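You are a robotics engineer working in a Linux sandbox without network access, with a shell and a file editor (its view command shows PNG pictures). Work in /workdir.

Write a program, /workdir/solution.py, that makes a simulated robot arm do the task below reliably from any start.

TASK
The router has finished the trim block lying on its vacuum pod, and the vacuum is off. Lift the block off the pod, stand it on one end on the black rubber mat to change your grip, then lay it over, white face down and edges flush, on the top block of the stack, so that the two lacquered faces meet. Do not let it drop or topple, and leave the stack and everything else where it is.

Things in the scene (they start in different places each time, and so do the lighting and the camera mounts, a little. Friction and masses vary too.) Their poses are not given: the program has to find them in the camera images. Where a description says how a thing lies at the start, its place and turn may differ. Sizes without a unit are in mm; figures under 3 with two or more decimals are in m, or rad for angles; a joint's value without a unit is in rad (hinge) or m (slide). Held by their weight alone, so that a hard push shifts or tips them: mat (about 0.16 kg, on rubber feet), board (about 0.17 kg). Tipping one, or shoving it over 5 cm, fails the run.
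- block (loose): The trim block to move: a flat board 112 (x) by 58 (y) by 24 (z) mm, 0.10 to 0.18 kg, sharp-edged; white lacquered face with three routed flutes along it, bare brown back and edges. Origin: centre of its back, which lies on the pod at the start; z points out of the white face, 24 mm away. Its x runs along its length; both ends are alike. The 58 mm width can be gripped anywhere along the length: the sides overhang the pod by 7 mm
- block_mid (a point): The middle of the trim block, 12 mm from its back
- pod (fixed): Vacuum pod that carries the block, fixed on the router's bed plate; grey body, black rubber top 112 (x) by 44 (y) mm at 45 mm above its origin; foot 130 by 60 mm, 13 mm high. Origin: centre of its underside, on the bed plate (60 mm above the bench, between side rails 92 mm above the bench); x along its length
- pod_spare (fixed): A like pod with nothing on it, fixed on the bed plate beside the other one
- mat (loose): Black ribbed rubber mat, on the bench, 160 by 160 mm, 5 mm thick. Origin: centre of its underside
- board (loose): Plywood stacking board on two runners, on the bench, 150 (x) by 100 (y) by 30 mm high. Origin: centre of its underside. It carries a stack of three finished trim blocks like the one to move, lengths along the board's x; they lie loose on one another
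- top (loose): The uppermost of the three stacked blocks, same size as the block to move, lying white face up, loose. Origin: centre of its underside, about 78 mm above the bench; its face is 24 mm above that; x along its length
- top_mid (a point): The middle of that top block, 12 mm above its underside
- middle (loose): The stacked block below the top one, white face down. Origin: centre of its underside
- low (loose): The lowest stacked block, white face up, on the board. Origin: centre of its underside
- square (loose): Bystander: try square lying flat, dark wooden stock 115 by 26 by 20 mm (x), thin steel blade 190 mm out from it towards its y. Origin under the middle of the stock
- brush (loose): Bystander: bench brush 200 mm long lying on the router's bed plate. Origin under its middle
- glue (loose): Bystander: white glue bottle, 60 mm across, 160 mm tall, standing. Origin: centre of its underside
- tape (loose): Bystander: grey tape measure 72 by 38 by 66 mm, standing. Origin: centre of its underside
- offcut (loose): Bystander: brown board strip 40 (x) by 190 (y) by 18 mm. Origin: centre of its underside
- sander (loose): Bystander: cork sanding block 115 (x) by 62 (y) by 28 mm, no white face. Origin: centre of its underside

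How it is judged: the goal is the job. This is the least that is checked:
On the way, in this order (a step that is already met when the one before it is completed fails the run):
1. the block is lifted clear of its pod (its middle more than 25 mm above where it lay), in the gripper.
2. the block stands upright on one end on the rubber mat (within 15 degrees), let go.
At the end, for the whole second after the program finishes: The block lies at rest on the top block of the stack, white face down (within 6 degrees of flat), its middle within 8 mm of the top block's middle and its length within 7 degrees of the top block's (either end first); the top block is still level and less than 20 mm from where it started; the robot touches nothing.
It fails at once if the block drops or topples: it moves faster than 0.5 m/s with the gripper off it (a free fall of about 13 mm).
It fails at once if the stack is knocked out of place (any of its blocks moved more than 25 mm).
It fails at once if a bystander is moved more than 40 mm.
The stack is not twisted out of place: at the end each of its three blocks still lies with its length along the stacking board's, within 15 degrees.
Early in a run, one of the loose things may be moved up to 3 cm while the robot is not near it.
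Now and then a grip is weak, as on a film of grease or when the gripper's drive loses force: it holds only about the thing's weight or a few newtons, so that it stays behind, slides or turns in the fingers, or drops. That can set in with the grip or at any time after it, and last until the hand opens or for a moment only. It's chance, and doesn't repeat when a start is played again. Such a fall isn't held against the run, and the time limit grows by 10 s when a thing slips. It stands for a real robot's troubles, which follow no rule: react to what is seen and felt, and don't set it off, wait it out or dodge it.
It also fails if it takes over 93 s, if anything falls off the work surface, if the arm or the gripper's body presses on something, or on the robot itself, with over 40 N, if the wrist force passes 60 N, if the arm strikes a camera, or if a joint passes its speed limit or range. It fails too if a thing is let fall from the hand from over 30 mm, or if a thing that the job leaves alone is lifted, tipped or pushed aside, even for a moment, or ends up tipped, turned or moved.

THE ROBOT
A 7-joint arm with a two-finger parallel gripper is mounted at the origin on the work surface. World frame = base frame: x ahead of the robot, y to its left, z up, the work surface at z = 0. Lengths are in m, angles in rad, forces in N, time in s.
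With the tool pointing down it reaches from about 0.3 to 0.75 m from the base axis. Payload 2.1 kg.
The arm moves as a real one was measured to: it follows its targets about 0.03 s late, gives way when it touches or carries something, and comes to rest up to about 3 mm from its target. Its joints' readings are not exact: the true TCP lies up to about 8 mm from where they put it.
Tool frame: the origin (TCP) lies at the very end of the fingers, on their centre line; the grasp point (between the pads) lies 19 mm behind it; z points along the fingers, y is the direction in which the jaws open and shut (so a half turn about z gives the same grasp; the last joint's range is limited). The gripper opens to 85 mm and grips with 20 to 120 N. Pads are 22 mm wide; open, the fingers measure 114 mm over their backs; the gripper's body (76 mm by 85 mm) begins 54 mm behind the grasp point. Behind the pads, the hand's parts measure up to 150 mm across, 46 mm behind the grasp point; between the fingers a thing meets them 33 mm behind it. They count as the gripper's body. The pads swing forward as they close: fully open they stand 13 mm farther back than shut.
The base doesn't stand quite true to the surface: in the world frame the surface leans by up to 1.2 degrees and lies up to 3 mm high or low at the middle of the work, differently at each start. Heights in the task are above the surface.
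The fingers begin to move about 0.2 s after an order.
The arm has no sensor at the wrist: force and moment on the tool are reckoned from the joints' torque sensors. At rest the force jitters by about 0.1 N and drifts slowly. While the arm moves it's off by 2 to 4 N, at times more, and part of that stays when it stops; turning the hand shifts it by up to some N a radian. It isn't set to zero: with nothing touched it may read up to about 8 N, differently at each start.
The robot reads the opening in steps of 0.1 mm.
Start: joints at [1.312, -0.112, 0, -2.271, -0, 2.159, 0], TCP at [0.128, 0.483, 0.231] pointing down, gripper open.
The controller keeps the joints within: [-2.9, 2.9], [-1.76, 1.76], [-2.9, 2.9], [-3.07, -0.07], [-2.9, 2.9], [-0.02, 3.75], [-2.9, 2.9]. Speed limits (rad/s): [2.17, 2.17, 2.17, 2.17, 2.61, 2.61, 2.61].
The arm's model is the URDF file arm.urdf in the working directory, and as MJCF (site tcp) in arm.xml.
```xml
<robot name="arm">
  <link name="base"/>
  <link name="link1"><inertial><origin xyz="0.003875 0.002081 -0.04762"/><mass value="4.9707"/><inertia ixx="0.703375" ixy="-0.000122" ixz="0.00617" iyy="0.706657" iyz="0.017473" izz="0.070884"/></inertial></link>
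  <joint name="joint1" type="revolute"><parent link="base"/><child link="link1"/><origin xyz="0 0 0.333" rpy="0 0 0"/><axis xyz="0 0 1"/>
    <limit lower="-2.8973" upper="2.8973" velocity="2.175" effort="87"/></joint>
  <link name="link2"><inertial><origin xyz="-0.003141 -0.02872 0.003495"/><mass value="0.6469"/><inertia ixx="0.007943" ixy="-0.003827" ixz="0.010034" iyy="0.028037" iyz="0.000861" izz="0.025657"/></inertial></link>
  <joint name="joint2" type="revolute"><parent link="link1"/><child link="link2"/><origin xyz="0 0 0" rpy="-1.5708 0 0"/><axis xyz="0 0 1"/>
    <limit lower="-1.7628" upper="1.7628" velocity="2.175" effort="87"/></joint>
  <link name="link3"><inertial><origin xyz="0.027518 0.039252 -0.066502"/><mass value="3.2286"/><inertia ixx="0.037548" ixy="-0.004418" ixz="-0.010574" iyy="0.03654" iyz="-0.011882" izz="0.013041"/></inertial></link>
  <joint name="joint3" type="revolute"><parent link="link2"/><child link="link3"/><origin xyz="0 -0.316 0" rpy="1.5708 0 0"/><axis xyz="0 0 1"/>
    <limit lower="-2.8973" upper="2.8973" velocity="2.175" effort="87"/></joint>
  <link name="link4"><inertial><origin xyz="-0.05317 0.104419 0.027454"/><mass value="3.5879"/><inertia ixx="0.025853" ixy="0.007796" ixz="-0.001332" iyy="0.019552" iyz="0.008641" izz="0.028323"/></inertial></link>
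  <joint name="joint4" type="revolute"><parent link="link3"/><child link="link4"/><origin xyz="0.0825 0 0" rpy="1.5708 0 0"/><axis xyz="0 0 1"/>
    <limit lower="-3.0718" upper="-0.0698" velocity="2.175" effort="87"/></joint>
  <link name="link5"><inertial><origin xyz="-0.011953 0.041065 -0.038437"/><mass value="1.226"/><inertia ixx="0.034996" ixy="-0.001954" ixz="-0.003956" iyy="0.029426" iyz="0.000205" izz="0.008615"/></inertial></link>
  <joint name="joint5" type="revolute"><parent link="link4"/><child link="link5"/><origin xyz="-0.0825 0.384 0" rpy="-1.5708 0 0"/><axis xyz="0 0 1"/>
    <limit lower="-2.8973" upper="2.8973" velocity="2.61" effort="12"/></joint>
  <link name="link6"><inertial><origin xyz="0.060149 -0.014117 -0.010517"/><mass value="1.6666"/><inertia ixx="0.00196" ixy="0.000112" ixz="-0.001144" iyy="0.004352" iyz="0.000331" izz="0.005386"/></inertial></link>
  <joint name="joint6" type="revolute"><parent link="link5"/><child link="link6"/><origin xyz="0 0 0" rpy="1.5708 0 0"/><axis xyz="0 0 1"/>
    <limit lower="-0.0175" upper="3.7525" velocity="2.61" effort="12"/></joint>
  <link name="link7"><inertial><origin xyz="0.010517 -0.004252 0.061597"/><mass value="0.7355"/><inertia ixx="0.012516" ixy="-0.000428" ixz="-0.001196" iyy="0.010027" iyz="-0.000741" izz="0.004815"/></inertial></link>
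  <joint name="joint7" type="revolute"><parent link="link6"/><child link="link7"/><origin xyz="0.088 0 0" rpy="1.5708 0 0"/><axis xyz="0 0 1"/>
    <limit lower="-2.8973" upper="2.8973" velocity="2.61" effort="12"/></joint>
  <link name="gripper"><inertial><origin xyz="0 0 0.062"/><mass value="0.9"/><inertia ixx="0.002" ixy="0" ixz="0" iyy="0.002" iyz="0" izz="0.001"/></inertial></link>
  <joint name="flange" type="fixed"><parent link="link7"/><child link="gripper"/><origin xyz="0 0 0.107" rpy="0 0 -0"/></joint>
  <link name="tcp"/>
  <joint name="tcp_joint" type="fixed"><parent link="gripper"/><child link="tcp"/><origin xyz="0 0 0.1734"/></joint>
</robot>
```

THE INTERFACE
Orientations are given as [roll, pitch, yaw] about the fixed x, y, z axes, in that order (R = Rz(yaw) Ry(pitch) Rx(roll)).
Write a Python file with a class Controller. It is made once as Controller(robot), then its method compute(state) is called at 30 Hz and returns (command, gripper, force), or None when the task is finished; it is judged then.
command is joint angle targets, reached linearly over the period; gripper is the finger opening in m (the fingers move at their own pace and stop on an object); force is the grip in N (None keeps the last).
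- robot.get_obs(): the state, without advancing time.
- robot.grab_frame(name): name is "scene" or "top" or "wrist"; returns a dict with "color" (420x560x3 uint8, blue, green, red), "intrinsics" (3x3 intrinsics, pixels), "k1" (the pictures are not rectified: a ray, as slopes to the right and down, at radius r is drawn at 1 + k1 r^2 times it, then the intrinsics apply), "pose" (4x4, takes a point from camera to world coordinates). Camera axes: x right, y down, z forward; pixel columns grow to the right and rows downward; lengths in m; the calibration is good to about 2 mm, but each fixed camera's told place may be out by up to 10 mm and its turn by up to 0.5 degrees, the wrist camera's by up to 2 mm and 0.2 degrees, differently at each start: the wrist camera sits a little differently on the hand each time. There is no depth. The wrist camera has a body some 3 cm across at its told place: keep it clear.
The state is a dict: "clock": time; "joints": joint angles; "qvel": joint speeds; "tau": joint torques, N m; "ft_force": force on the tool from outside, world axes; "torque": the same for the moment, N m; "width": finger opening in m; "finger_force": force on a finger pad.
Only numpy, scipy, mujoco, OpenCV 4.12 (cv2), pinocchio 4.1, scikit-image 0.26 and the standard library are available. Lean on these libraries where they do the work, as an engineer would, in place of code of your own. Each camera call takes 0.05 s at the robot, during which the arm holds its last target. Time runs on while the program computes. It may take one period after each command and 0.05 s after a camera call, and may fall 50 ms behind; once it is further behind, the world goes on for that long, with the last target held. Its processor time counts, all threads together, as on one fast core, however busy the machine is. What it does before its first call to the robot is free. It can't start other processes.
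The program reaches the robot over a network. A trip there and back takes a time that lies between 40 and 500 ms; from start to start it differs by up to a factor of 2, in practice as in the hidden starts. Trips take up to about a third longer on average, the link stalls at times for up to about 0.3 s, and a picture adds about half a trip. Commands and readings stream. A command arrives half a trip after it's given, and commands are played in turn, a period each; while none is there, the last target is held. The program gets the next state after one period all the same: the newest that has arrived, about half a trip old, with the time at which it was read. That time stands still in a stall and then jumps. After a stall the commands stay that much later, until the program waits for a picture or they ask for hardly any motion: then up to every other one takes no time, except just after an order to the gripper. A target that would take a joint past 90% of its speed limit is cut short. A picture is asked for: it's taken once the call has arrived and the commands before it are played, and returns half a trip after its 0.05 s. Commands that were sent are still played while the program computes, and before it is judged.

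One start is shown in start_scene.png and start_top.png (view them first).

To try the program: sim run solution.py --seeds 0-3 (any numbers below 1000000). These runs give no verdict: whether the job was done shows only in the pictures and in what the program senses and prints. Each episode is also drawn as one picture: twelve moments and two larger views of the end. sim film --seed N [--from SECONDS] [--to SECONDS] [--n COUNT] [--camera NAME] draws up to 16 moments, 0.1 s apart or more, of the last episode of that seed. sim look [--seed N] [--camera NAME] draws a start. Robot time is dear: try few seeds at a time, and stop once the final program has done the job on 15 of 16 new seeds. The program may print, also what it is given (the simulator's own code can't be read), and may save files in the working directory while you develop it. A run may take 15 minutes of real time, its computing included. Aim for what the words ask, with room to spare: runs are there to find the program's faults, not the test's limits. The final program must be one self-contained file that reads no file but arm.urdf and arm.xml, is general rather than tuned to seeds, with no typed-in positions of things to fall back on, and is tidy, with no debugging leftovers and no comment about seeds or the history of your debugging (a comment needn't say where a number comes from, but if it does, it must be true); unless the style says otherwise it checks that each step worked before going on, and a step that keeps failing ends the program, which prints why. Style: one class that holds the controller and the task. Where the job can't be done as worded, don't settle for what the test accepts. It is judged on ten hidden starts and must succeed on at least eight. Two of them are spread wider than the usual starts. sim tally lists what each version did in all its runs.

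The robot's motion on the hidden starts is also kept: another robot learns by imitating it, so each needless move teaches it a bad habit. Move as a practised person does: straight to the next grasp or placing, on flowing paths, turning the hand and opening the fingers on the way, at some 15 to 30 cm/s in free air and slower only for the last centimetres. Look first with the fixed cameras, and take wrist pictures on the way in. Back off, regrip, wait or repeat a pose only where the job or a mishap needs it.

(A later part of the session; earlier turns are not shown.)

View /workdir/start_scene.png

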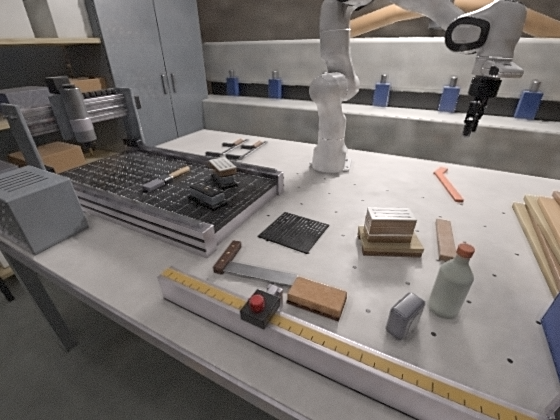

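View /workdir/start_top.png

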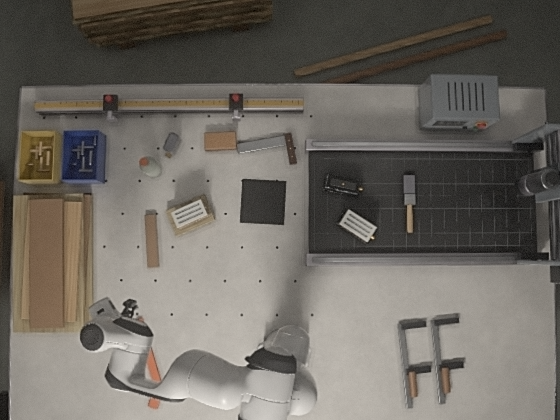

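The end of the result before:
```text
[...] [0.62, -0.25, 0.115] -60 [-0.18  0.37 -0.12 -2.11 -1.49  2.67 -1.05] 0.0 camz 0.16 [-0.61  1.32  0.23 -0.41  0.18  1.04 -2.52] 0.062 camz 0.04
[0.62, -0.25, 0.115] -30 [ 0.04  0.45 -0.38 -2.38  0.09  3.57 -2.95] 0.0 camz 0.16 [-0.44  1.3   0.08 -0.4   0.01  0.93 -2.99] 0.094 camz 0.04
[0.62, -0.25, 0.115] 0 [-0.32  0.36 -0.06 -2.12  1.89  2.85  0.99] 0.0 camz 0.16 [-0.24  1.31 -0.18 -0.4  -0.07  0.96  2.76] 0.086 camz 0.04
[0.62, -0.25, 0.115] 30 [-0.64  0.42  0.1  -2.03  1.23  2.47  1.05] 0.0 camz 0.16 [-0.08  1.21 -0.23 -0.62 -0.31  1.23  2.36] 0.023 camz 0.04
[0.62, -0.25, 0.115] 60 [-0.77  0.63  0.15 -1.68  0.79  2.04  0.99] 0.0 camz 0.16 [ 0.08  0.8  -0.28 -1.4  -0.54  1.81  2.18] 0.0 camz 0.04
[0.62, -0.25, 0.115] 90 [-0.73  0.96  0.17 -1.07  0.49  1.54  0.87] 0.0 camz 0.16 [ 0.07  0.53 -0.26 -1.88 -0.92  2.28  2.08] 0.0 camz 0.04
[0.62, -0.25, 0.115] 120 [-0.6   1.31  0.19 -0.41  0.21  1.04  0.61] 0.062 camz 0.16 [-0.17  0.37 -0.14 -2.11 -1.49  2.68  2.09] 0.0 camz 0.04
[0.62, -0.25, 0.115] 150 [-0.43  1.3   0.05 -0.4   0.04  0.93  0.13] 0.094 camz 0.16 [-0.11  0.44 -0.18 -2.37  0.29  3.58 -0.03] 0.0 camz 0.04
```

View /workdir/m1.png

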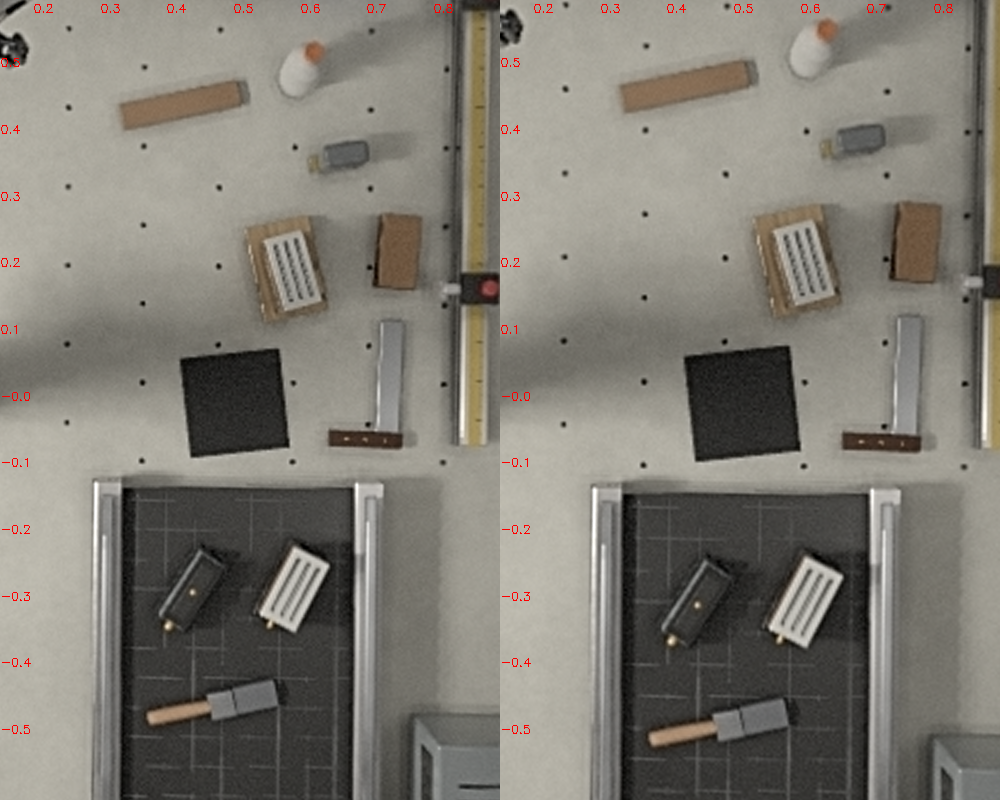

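```bash
cd /workdir; cat > dev/probe2.py <<'E'
import numpy as np, pickle, time, mujoco, cv2
from scipy.spatial.transform import Rotation as Ro
REST=np.array([0,0,0,-2,0,2.2,0]); W=np.array([0.1,.3,1,.3,.5,.5,.1])
def project(fr,P):
    T=fr['pose']; c=(P-T[:3,3])@T[:3,:3]; s=c[...,:2]/c[...,2:]
    s=s*(1+fr['k1']*(s**2).sum(-1,keepdims=True)); K=fr['intrinsics']
    return s*[K[0,0],K[1,1]]+K[:2,2]
def tool(c,t): return Ro.from_euler('ZYX',[c+np.pi,t,np.pi]).as_matrix()
class Controller:
    def __init__(s, robot):
        s.r=robot; s.m=mujoco.MjModel.from_xml_path('arm.xml'); s.d=mujoco.MjData(s.m); s.g=None; s.log=[]; s.fr={}
    def fk(s,q):
        s.d.qpos[:]=q; mujoco.mj_kinematics(s.m,s.d); return s.d.site_xpos[0].copy(), s.d.site_xmat[0].reshape(3,3).copy()
    def ik(s,p,c,t):
        R=tool(c,t); a=np.arctan2(p[1],p[0]); q=REST.copy(); q[0]=a; q[6]=(a-c+2*np.pi)%(2*np.pi)-np.pi; J=np.zeros((6,7))
        for i in range(40):
            pp,RR=s.fk(q); mujoco.mj_comPos(s.m,s.d); mujoco.mj_jacSite(s.m,s.d,J[:3],J[3:],0)
            e=np.r_[p-pp,Ro.from_matrix(R@RR.T).as_rotvec()]
            Ji=J.T@np.linalg.inv(J@J.T+1e-4*np.eye(6)); n=0.5*W*(REST-q)
            dq=Ji@(e-J@n)+n; q=q+dq*min(1,.4/abs(dq).max())
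        return q
    def go(s,q1,T):
        q0=s.q; n=int(T*30)
        for i in range(1,n+1):
            u=i/n; s.q=q0+(q1-q0)*(u**3*(10-15*u+6*u*u)); yield
    def hold(s,n):
        for i in range(n): yield
    def pic(s,k,c='wrist'):
        s.fr[k]=s.r.grab_frame(c); s.fr[k]['obs']=s.r.get_obs(); s.fr[k]['cmd']=s.q
    def task(s):
        r=np.radians
        s.pic('top','top')
        q=s.ik(np.array([.572+.065*np.cos(r(-120)),-.287+.065*np.sin(r(-120)),.175]),r(60),r(50))
        yield from s.go(s.ik(np.array([.42,0.15,.3]),r(120),r(20)),2)
        yield from s.go(q,2); s.pic('pod'); yield from s.hold(15); s.pic('pod2')
        yield from s.go(s.ik(np.array([.48,-.1,.25]),r(80),r(0)),1.2)
        yield from s.go(s.ik(np.array([.48,-.01,.125]),r(115),r(-40)),1.5); s.pic('mat')
        yield from s.go(s.ik(np.array([.48,-.01,.125]),r(115),r(50)),2); s.pic('mat2')
        yield from s.go(s.ik(np.array([.52,.1,.25]),r(110),r(0)),1.2)
        yield from s.go(s.ik(np.array([.57,.2,.18]),r(105),r(-40)),1.5); s.pic('stack'); yield from s.hold(15)
        s.w=.058; yield from s.hold(25); s.pic('stack2'); s.pic('scene','scene')
        pickle.dump((s.fr,s.log),open('/workdir/dev/probe2.pkl','wb'))
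    def compute(s, st):
        if s.g is None: s.q=np.array(st['joints']); s.g=s.task(); s.w=.085
        if next(s.g,0)==0: return None
        s.log.append((st,s.q)); return s.q,s.w,60
E
sim run dev/probe2.py --seeds 0; python -c "
import cv2,pickle,numpy as np
f,l=pickle.load(open('dev/probe2.pkl','rb'))
a=[f[k]['color'] for k in ('pod','mat','mat2','stack','stack2','scene')]
cv2.imwrite('m1.png',np.vstack([np.hstack(a[:3]),np.hstack(a[3:])]))
cv2.imwrite('m2.png',np.hstack([cv2.resize(a[i][60:360,130:430],None,fx=3,fy=3,interpolation=cv2.INTER_CUBIC) for i in (0,3)]))
"
```

View /workdir/m1.png

View /workdir/m2.png

```text
seed 0: ran (17.86 s)
  peaks (forces smoothed over 0.04 s; joint_speed as a share of its limit): {'wrist_N': 3.99, 'joint_speed': 0.63}
seed 0 drawn, picture: /workdir/pics/film_2_0.png
1 run
```

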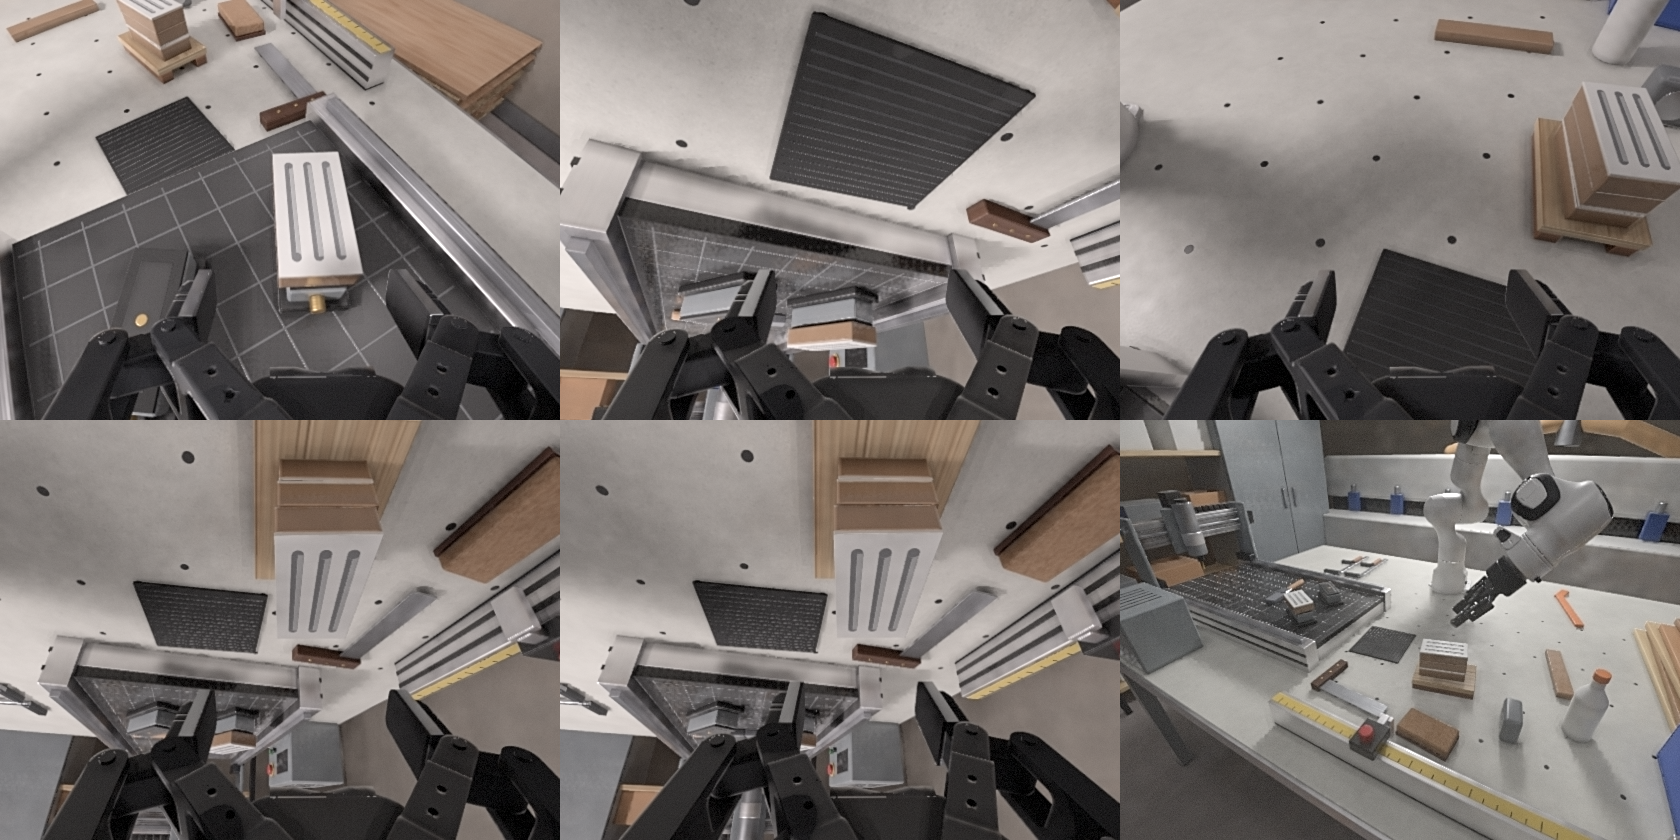

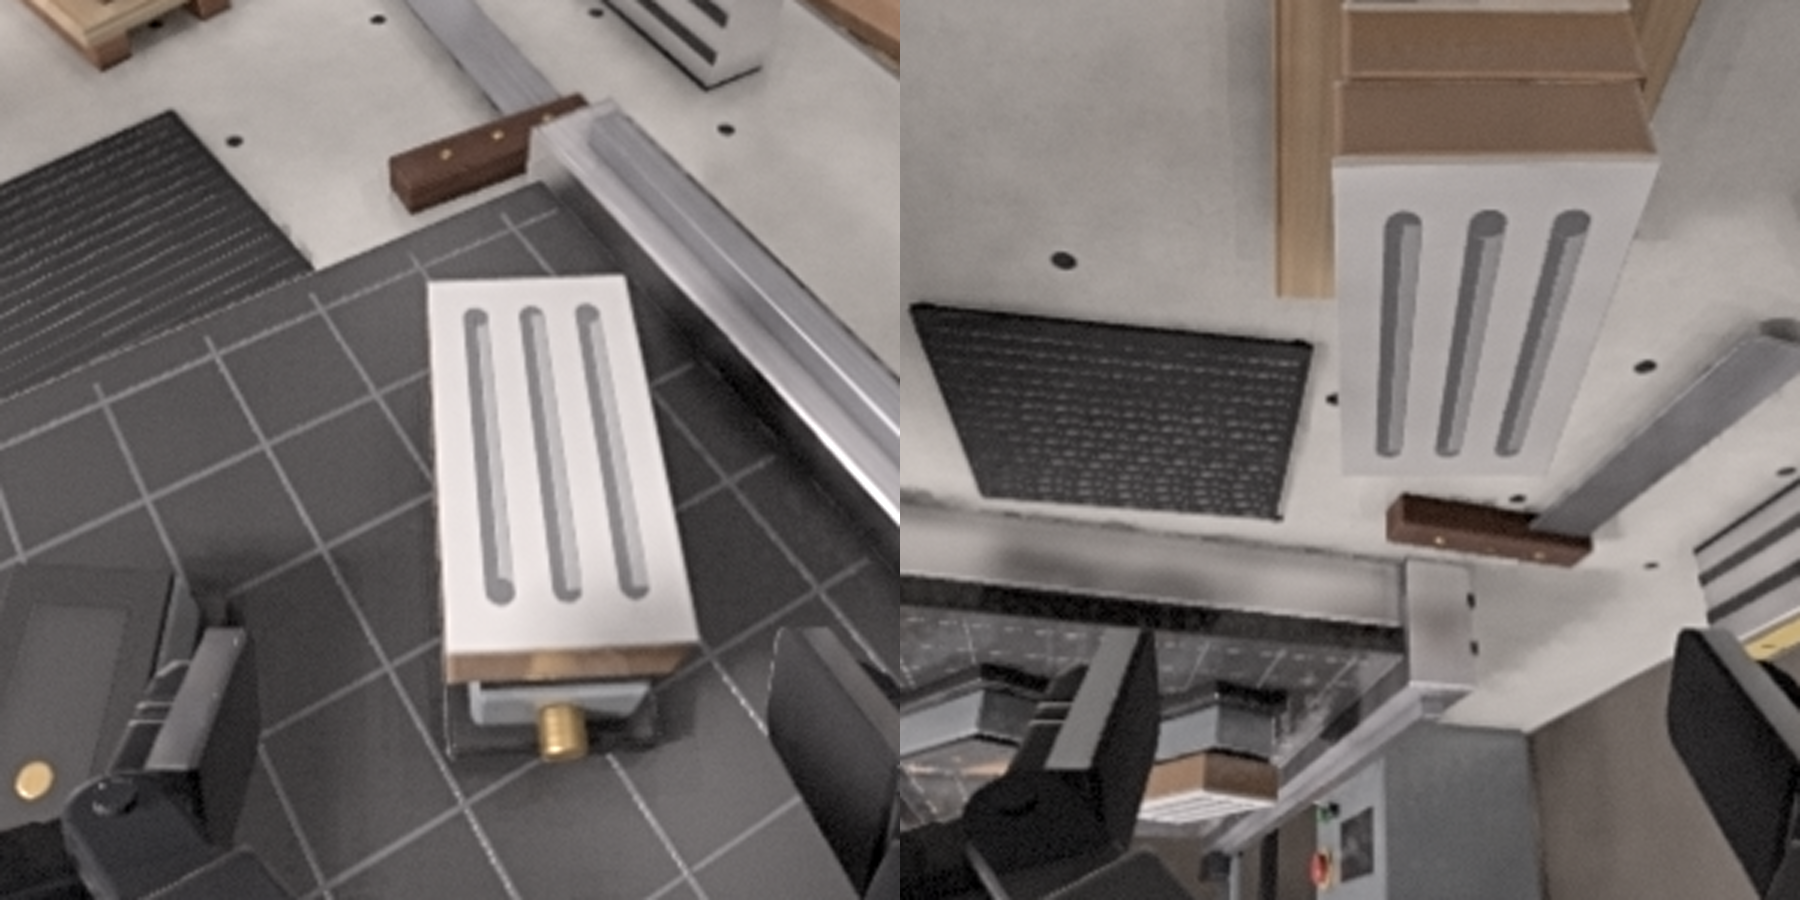

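```bash
cd /workdir; cat > dev/an.py <<'E'
import cv2,pickle,numpy as np,sys
sys.path.insert(0,'dev')
from probe2 import *
np.set_printoptions(precision=2,suppress=True,linewidth=160)
f,l=pickle.load(open('dev/probe2.pkl','rb'))
out=[]
for k,c in (('pod',[(428,281),(625,275),(698,641),(447,651)]),('stack',[(1335-900,166),(1658-900,161),(1547-900,474),(1342-900,474)])):
    fr=f[k]; uv=(np.array(c)+.5)/3-.5+[130,60]
    P=np.array([(-.056,-.029,0),(-.056,.029,0),(.056,.029,0),(.056,-.029,0)])
    ok,rv,tv=cv2.solvePnP(P,uv,fr['intrinsics'],np.array([fr['k1'],0,0,0]))
    T=np.eye(4);T[:3,:3]=cv2.Rodrigues(rv)[0];T[:3,3]=tv.ravel();T=fr['pose']@T;print(np.round(T*1000,1))
    x,y=np.meshgrid(np.arange(-.065,.065,.0001),np.arange(-.035,.035,.0001))
    im=cv2.remap(fr['color'],project(fr,np.dstack([x,y,0*x])@T[:3,:3].T+T[:3,3]).astype(np.float32),None,cv2.INTER_CUBIC); out.append(im)
    print(im[::10,500:800,1].mean(1)); print(im[340:360,::10,1].mean(0))
cv2.imwrite('m1.png',np.vstack(out))
c=Controller(None)
for k,fr in f.items():
    p,R=c.fk(fr['obs']['joints']);T=np.eye(4);T[:3,:3]=R;T[:3,3]=p
    print(k,(np.linalg.inv(T)@fr['pose'])[:3,3]*1000,(p-c.fk(fr['cmd'])[0])*1000,(fr['obs']['joints']-fr['cmd'])*1000,fr['obs']['qvel'])
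for st,q in l[::6]: print(round(st['clock'],2),(c.fk(st['joints'])[0]-c.fk(q)[0])*1000,st['ft_force'],st['torque'])
E
python dev/an.py
```

View /workdir/m1.png

```text
[[-466.7  884.4   -6.6  586.6]
 [-884.4 -466.7    0.  -293. ]
 [  -3.     5.8 1000.   128.7]
 [   0.     0.     0.  1000. ]]
[ 83.01  81.41  78.99  81.64  87.01 119.12 211.44 234.48 227.51 225.36 224.95 224.74 224.72 225.6  228.9  218.63 147.36 134.51 135.89 159.89 193.06 187.13
 184.42 217.99 224.52 222.67 221.62 221.54 221.73 222.59 225.61 215.43 147.5  133.68 137.62 168.68 190.66 185.59 181.9  207.98 222.84 220.56 219.43 219.44
 219.71 220.74 224.04 214.79 149.6  133.1  136.7  167.16 191.15 185.82 182.35 207.15 221.42 219.69 218.61 218.15 218.35 219.52 223.92 224.04 152.35  51.66
  51.24  57.48  58.91  59.84]
[ 86.7   88.1   87.5   85.3   86.6   85.35  83.2   77.65 100.95 158.7  209.9  218.3  216.5  213.7  213.1  212.75 212.5  214.3  215.15 201.95 151.95 128.45
 130.25 146.45 160.75 165.3  164.75 161.2  157.9  160.45 164.7  165.75 167.   164.55 164.6  166.7  164.05 162.95 166.05 167.05 168.25 168.1  165.   163.7
 163.75 164.85 166.55 168.15 166.85 167.05 167.15 164.75 161.8  163.7  167.25 168.5  166.65 164.9  164.1  164.65 165.55 167.65 166.25 166.75 167.75 164.4
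 163.95 165.4  167.85 169.35 165.9  163.65 164.9  163.5  164.3  166.3  168.7  169.65 164.4  163.4  167.25 167.5  170.1  168.25 168.6  168.4  163.5  165.05
 170.35 170.6  168.05 165.7  167.15 164.2  165.55 167.3  168.85 165.   162.65 163.1  163.2  165.   162.25 163.2  158.55 156.5  158.6  144.35 124.45 121.35
 156.95 202.8  206.9  203.95 202.5  201.9  200.55 200.45 199.3  198.7  200.2  174.7  120.7  102.8  109.1  115.2  121.7  121.9   95.8   53.1 ]
[[ 287.4  957.8   -4.   588.5]
 [-957.8  287.3  -11.6  194.2]
 [ -10.     7.2  999.9  107.5]
 [   0.     0.     0.  1000. ]]
[146.21 156.75 161.54 167.02 170.99 172.42 164.77 161.16 161.8  162.53 162.61 163.53 163.61 165.01 168.58 141.17  87.94  89.59  93.91 130.06 132.66 128.43
 129.99 165.36 166.03 164.64 164.63 164.56 164.72 166.26 169.61 156.71  93.3   89.39  91.16 123.28 138.14 133.59 131.79 161.2  167.29 166.33 166.1  166.11
 166.31 166.91 169.65 164.02 107.82  90.58  91.91 110.6  137.44 132.6  130.65 154.6  169.44 168.02 167.08 167.05 167.2  166.71 166.22 165.19 162.1  176.48
 178.08 177.53 177.86 178.19]
[ 89.85  89.25  90.15  89.8   89.1   88.8   92.3  121.7  139.   148.6  166.65 167.4  166.1  165.5  165.3  165.15 164.65 163.7  164.9  167.65 147.45  85.85
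  90.85  94.15  93.5   94.95  92.1  101.65 118.45 110.7  109.2  111.9  117.35 113.6  113.65 112.1  114.55 116.3  113.5  112.25 112.25 113.35 118.9  116.55
 114.2  110.15 113.95 116.25 115.85 115.6  114.45 113.05 114.75 118.5  116.7  114.15 113.75 113.75 117.15 121.25 118.15 118.85 117.85 115.25 117.4  120.25
 120.4  118.95 118.75 119.4  117.75 120.8  122.25 120.35 118.25 118.45 118.1  119.75 123.25 125.4  123.95 122.8  121.15 118.75 117.95 120.65 124.35 125.
 122.75 122.35 121.25 120.65 120.55 124.25 125.4  123.15 122.55 122.4  122.2  120.6  121.8  126.05 131.15 132.85 133.15 132.95 133.65 130.25 121.95 109.85
 108.4  130.3  158.3  173.05 177.75 174.95 174.55 174.45 174.6  174.   173.85 175.55 177.7  179.6  179.45 177.4  175.25 173.55 172.85 171.2 ]
top [ -408.77   312.97 -1655.81] [-0.  0. -0.] [ 0.  0. -0. -0.  0.  0. -0.] [-0.  0. -0. -0. -0.  0.  0.]
pod [ -79.96   15.2  -143.35] [-0.12  0.3  -1.03] [-0.26 -0.67  1.38 -2.97 -1.58  3.93 -3.66] [-0.  0.  0.  0.  0. -0. -0.]
pod2 [ -81.11   14.9  -142.75] [-0.13  0.29 -1.03] [-0.27 -0.66  1.38 -2.96 -1.58  3.93 -3.66] [-0. -0. -0. -0. -0. -0. -0.]
mat [ -81.36   14.88 -142.94] [-0.78  0.14 -0.03] [-2.47 -1.4   3.   -1.31  3.07 -0.51 -2.38] [ 0. -0.  0. -0.  0.  0. -0.]
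mat2 [ -80.84   15.13 -142.98] [-0.62 -0.2  -0.91] [ 2.37 -2.19 -1.59 -3.97 -1.85  4.64 -1.35] [ 0.  0. -0. -0. -0. -0. -0.]
stack [ -81.84   15.32 -143.16] [-0.24 -0.   -1.02] [-4.11 -2.31  3.14 -4.54  0.73  5.87 -0.27] [-0.  0. -0.  0. -0. -0. -0.]
stack2 [ -81.11   14.9  -142.75] [-0.23  0.02 -1.01] [-4.06 -2.31  3.11 -4.51  0.73  5.87 -0.27] [-0. -0. -0. -0.  0. -0. -0.]
scene [ 202.18 -576.76 -250.73] [-0.24  0.02 -1.01] [-4.05 -2.3   3.11 -4.51  0.73  5.87 -0.27] [ 0. -0. -0. -0. -0.  0.  0.]
0.0 [-0.02  0.01 -0.  ] [ 2.11  2.04 -3.28] [ 0.28 -0.5  -0.13]
0.47 [-6.33  2.54 -0.73] [ 2.13  1.85 -3.45] [ 0.25 -0.49 -0.13]
0.68 [-33.26  14.24  -4.33] [ 1.42  2.14 -3.49] [ 0.29 -0.43 -0.11]
0.87 [-70.98  37.65 -10.65] [ 1.38  2.61 -3.28] [ 0.35 -0.44 -0.13]
1.08 [-96.92  67.02 -16.3 ] [ 1.65  2.45 -4.26] [ 0.23 -0.59 -0.14]
1.27 [-99.28  95.82 -21.07] [ 5.05  0.99 -2.46] [-0.01 -1.08 -0.21]
1.46 [-84.91 114.45 -24.26] [ 8.13 -0.89 -4.94] [-0.52 -1.67 -0.37]
1.66 [-54.59 105.89 -23.02] [ 9.59 -3.02 -6.82] [-1.1  -1.87 -0.48]
1.89 [-24.87  69.8  -16.34] [ 8.27 -7.8  -6.31] [-1.96 -1.62 -0.41]
2.08 [-10.16  38.92 -10.31] [  5.49 -10.71  -7.24] [-2.52 -1.09 -0.4 ]
2.29 [-1.58  7.89 -3.4 ] [  2.57 -10.2   -6.71] [-2.5  -0.62 -0.29]
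2.48 [-3.75  2.95 -0.68] [  3.32 -11.39  -7.78] [-2.76 -0.71 -0.36]
2.68 [-22.44  21.73   3.53] [  3.55 -10.37  -7.98] [-2.68 -0.76 -0.39]
2.84 [-52.1   57.22  13.09] [  2.56 -10.65  -7.11] [-2.73 -0.6  -0.36]
3.08 [-63.84  95.21  21.89] [ 4.85 -9.26 -7.52] [-2.65 -0.93 -0.53]
3.29 [-58.18 134.88  32.7 ] [ 1.67 -9.19 -5.99] [-2.74 -0.34 -0.4 ]
3.49 [-31.34 153.96  37.27] [-0.19 -9.   -6.99] [-2.88  0.22 -0.28]
3.68 [ -2.1  148.19  36.02] [  0.59 -12.69  -9.19] [-3.51  0.43 -0.55]
3.88 [ 16.6  120.86  30.27] [ -0.06 -10.13  -8.44] [-3.3   0.95 -0.63]
4.08 [11.85 57.03 12.36] [ -1.99 -10.88 -10.58] [-3.36  1.54 -0.65]
4.29 [ 2.62 13.77  2.23] [ -1.17 -10.37 -10.39] [-3.27  1.72 -0.85]
4.93 [-0.13  0.29 -1.03] [ -2.5   -9.6  -10.91] [-3.25  2.07 -0.73]
5.13 [-0.13  0.29 -1.03] [ -2.62  -9.83 -10.79] [-3.25  2.07 -0.74]
5.72 [-0.26 -3.66 -1.38] [ -2.57  -9.9  -10.77] [-3.27  2.07 -0.75]
5.89 [  0.71 -43.76  -6.17] [ -2.73  -9.85 -10.81] [-3.27  2.07 -0.74]
6.12 [  11.9  -102.86  -21.65] [ -3.66  -9.31 -12.55] [-3.4   2.21 -0.47]
6.33 [  33.01 -117.56  -39.06] [ -2.18 -12.97 -10.62] [-3.42  1.26 -0.55]
6.53 [ 39.38 -76.67 -33.28] [ -0.25 -11.95  -6.61] [-2.92  0.5  -0.46]
6.72 [ 20.56 -35.15 -15.49] [ -1.3  -10.38  -5.06] [-2.1   0.37 -0.38]
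6.93 [ 2.67 -0.32  0.93] [-2.2  -9.29 -2.79] [-1.65  0.44 -0.49]
7.13 [ 3.12 -0.63 13.23] [ -2.09 -12.27  -4.1 ] [-1.89  0.48 -0.54]
7.33 [ 5.43 -5.59 35.35] [ -1.67 -13.95  -3.41] [-2.06  0.41 -0.55]
7.53 [  0.45 -15.95  44.35] [  1.35 -13.33  -2.04] [-1.73 -0.21 -0.38]
7.72 [ -6.5  -34.01  44.99] [  1.46 -12.8   -2.41] [-1.17 -0.2  -0.33]
7.93 [ -5.95 -42.37  34.56] [  3.04 -11.61  -1.43] [-0.67 -0.29 -0.35]
8.12 [ -1.45 -30.86  21.05] [  2.84 -10.36   0.86] [-0.37 -0.17 -0.46]
8.33 [-0.87 -8.43  5.68] [  1.81 -11.81   2.88] [-0.58 -0.03 -0.84]
8.94 [-0.11  4.57  0.68] [  2.95 -11.09   2.15] [-0.36  0.02 -0.75]
9.16 [ 4.14 22.33  4.32] [  2.8  -10.68   2.3 ] [-0.35  0.02 -0.74]
9.36 [14.54 40.44 11.22] [ 3.81 -9.18  1.87] [-0.17 -0.2  -0.44]
9.53 [32.42 39.63 20.32] [  3.9  -10.81   0.47] [-0.31 -0.27 -0.38]
9.72 [38.17  7.63 22.33] [  4.02 -12.42   0.57] [-0.8  -0.68 -0.1 ]
9.95 [  8.47 -33.61   6.29] [  3.36 -13.99   0.07] [-1.51 -1.03  0.35]
10.15 [-27.7  -43.84 -16.01] [  3.67 -11.88  -3.56] [-1.76 -1.57  0.52]
10.33 [-43.42 -30.91 -27.98] [  2.11 -12.53  -6.81] [-2.68 -1.51  0.46]
10.56 [-27.93 -11.15 -19.84] [  1.35 -10.12  -8.92] [-3.2  -1.24  0.16]
10.76 [-8.7  -3.45 -6.7 ] [ 1.47 -9.84 -8.42] [-3.34 -0.97 -0.02]
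11.38 [-0.87 -4.62 -3.7 ] [ 1.56 -8.92 -9.86] [-3.53 -0.89 -0.1 ]
11.59 [ -4.63 -20.16 -17.64] [ 1.59 -8.96 -9.94] [-3.51 -0.93 -0.12]
11.79 [-14.62 -41.45 -45.27] [  3.07 -11.88 -11.59] [-3.7  -1.24 -0.11]
11.99 [-19.65 -49.94 -63.01] [  3.82 -11.96  -9.56] [-3.23 -1.28 -0.06]
12.19 [-11.   -39.08 -48.26] [  4.09 -11.61  -7.1 ] [-2.52 -0.96 -0.22]
12.37 [ -4.27 -13.79 -17.88] [  1.84 -10.42  -2.23] [-1.91 -0.35 -0.39]
12.59 [-2.08  0.09  4.24] [  3.57 -10.19  -3.01] [-1.76 -0.5  -0.54]
12.78 [ -5.26 -13.38  14.06] [  4.75 -11.77  -3.49] [-1.85 -0.62 -0.52]
12.99 [-12.31 -24.7   26.06] [  3.85 -13.89  -2.55] [-2.1  -0.52 -0.55]
13.18 [-19.31 -33.44  28.55] [  3.11 -13.17  -1.62] [-1.78 -0.46 -0.43]
13.38 [-22.28 -35.99  20.01] [  1.87 -12.99  -1.67] [-1.37 -0.19 -0.47]
13.57 [-20.37 -34.4   11.09] [  1.96 -13.54  -0.2 ] [-1.05 -0.18 -0.5 ]
13.78 [-10.56 -15.6    1.5 ] [  3.26 -10.02  -0.34] [-0.31 -0.25 -0.4 ]
14.42 [-0.24  0.02 -1.01] [ 0.69 -9.82  2.03] [-0.18  0.13 -0.69]
14.62 [-0.24  0.01 -1.01] [  0.66 -10.26   1.72] [-0.19  0.13 -0.69]
14.82 [-0.24  0.02 -1.01] [  0.7  -10.06   1.85] [-0.17  0.14 -0.68]
15.03 [-0.24  0.02 -1.01] [  0.62 -10.2    1.87] [-0.17  0.14 -0.68]
15.22 [-0.24  0.02 -1.01] [  0.57 -10.12   2.05] [-0.19  0.13 -0.69]
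15.38 [-0.24  0.02 -1.01] [  0.49 -10.28   1.74] [-0.19  0.14 -0.71]
15.62 [-0.24  0.02 -1.  ] [  0.79 -10.12   1.74] [-0.19  0.13 -0.7 ]
```

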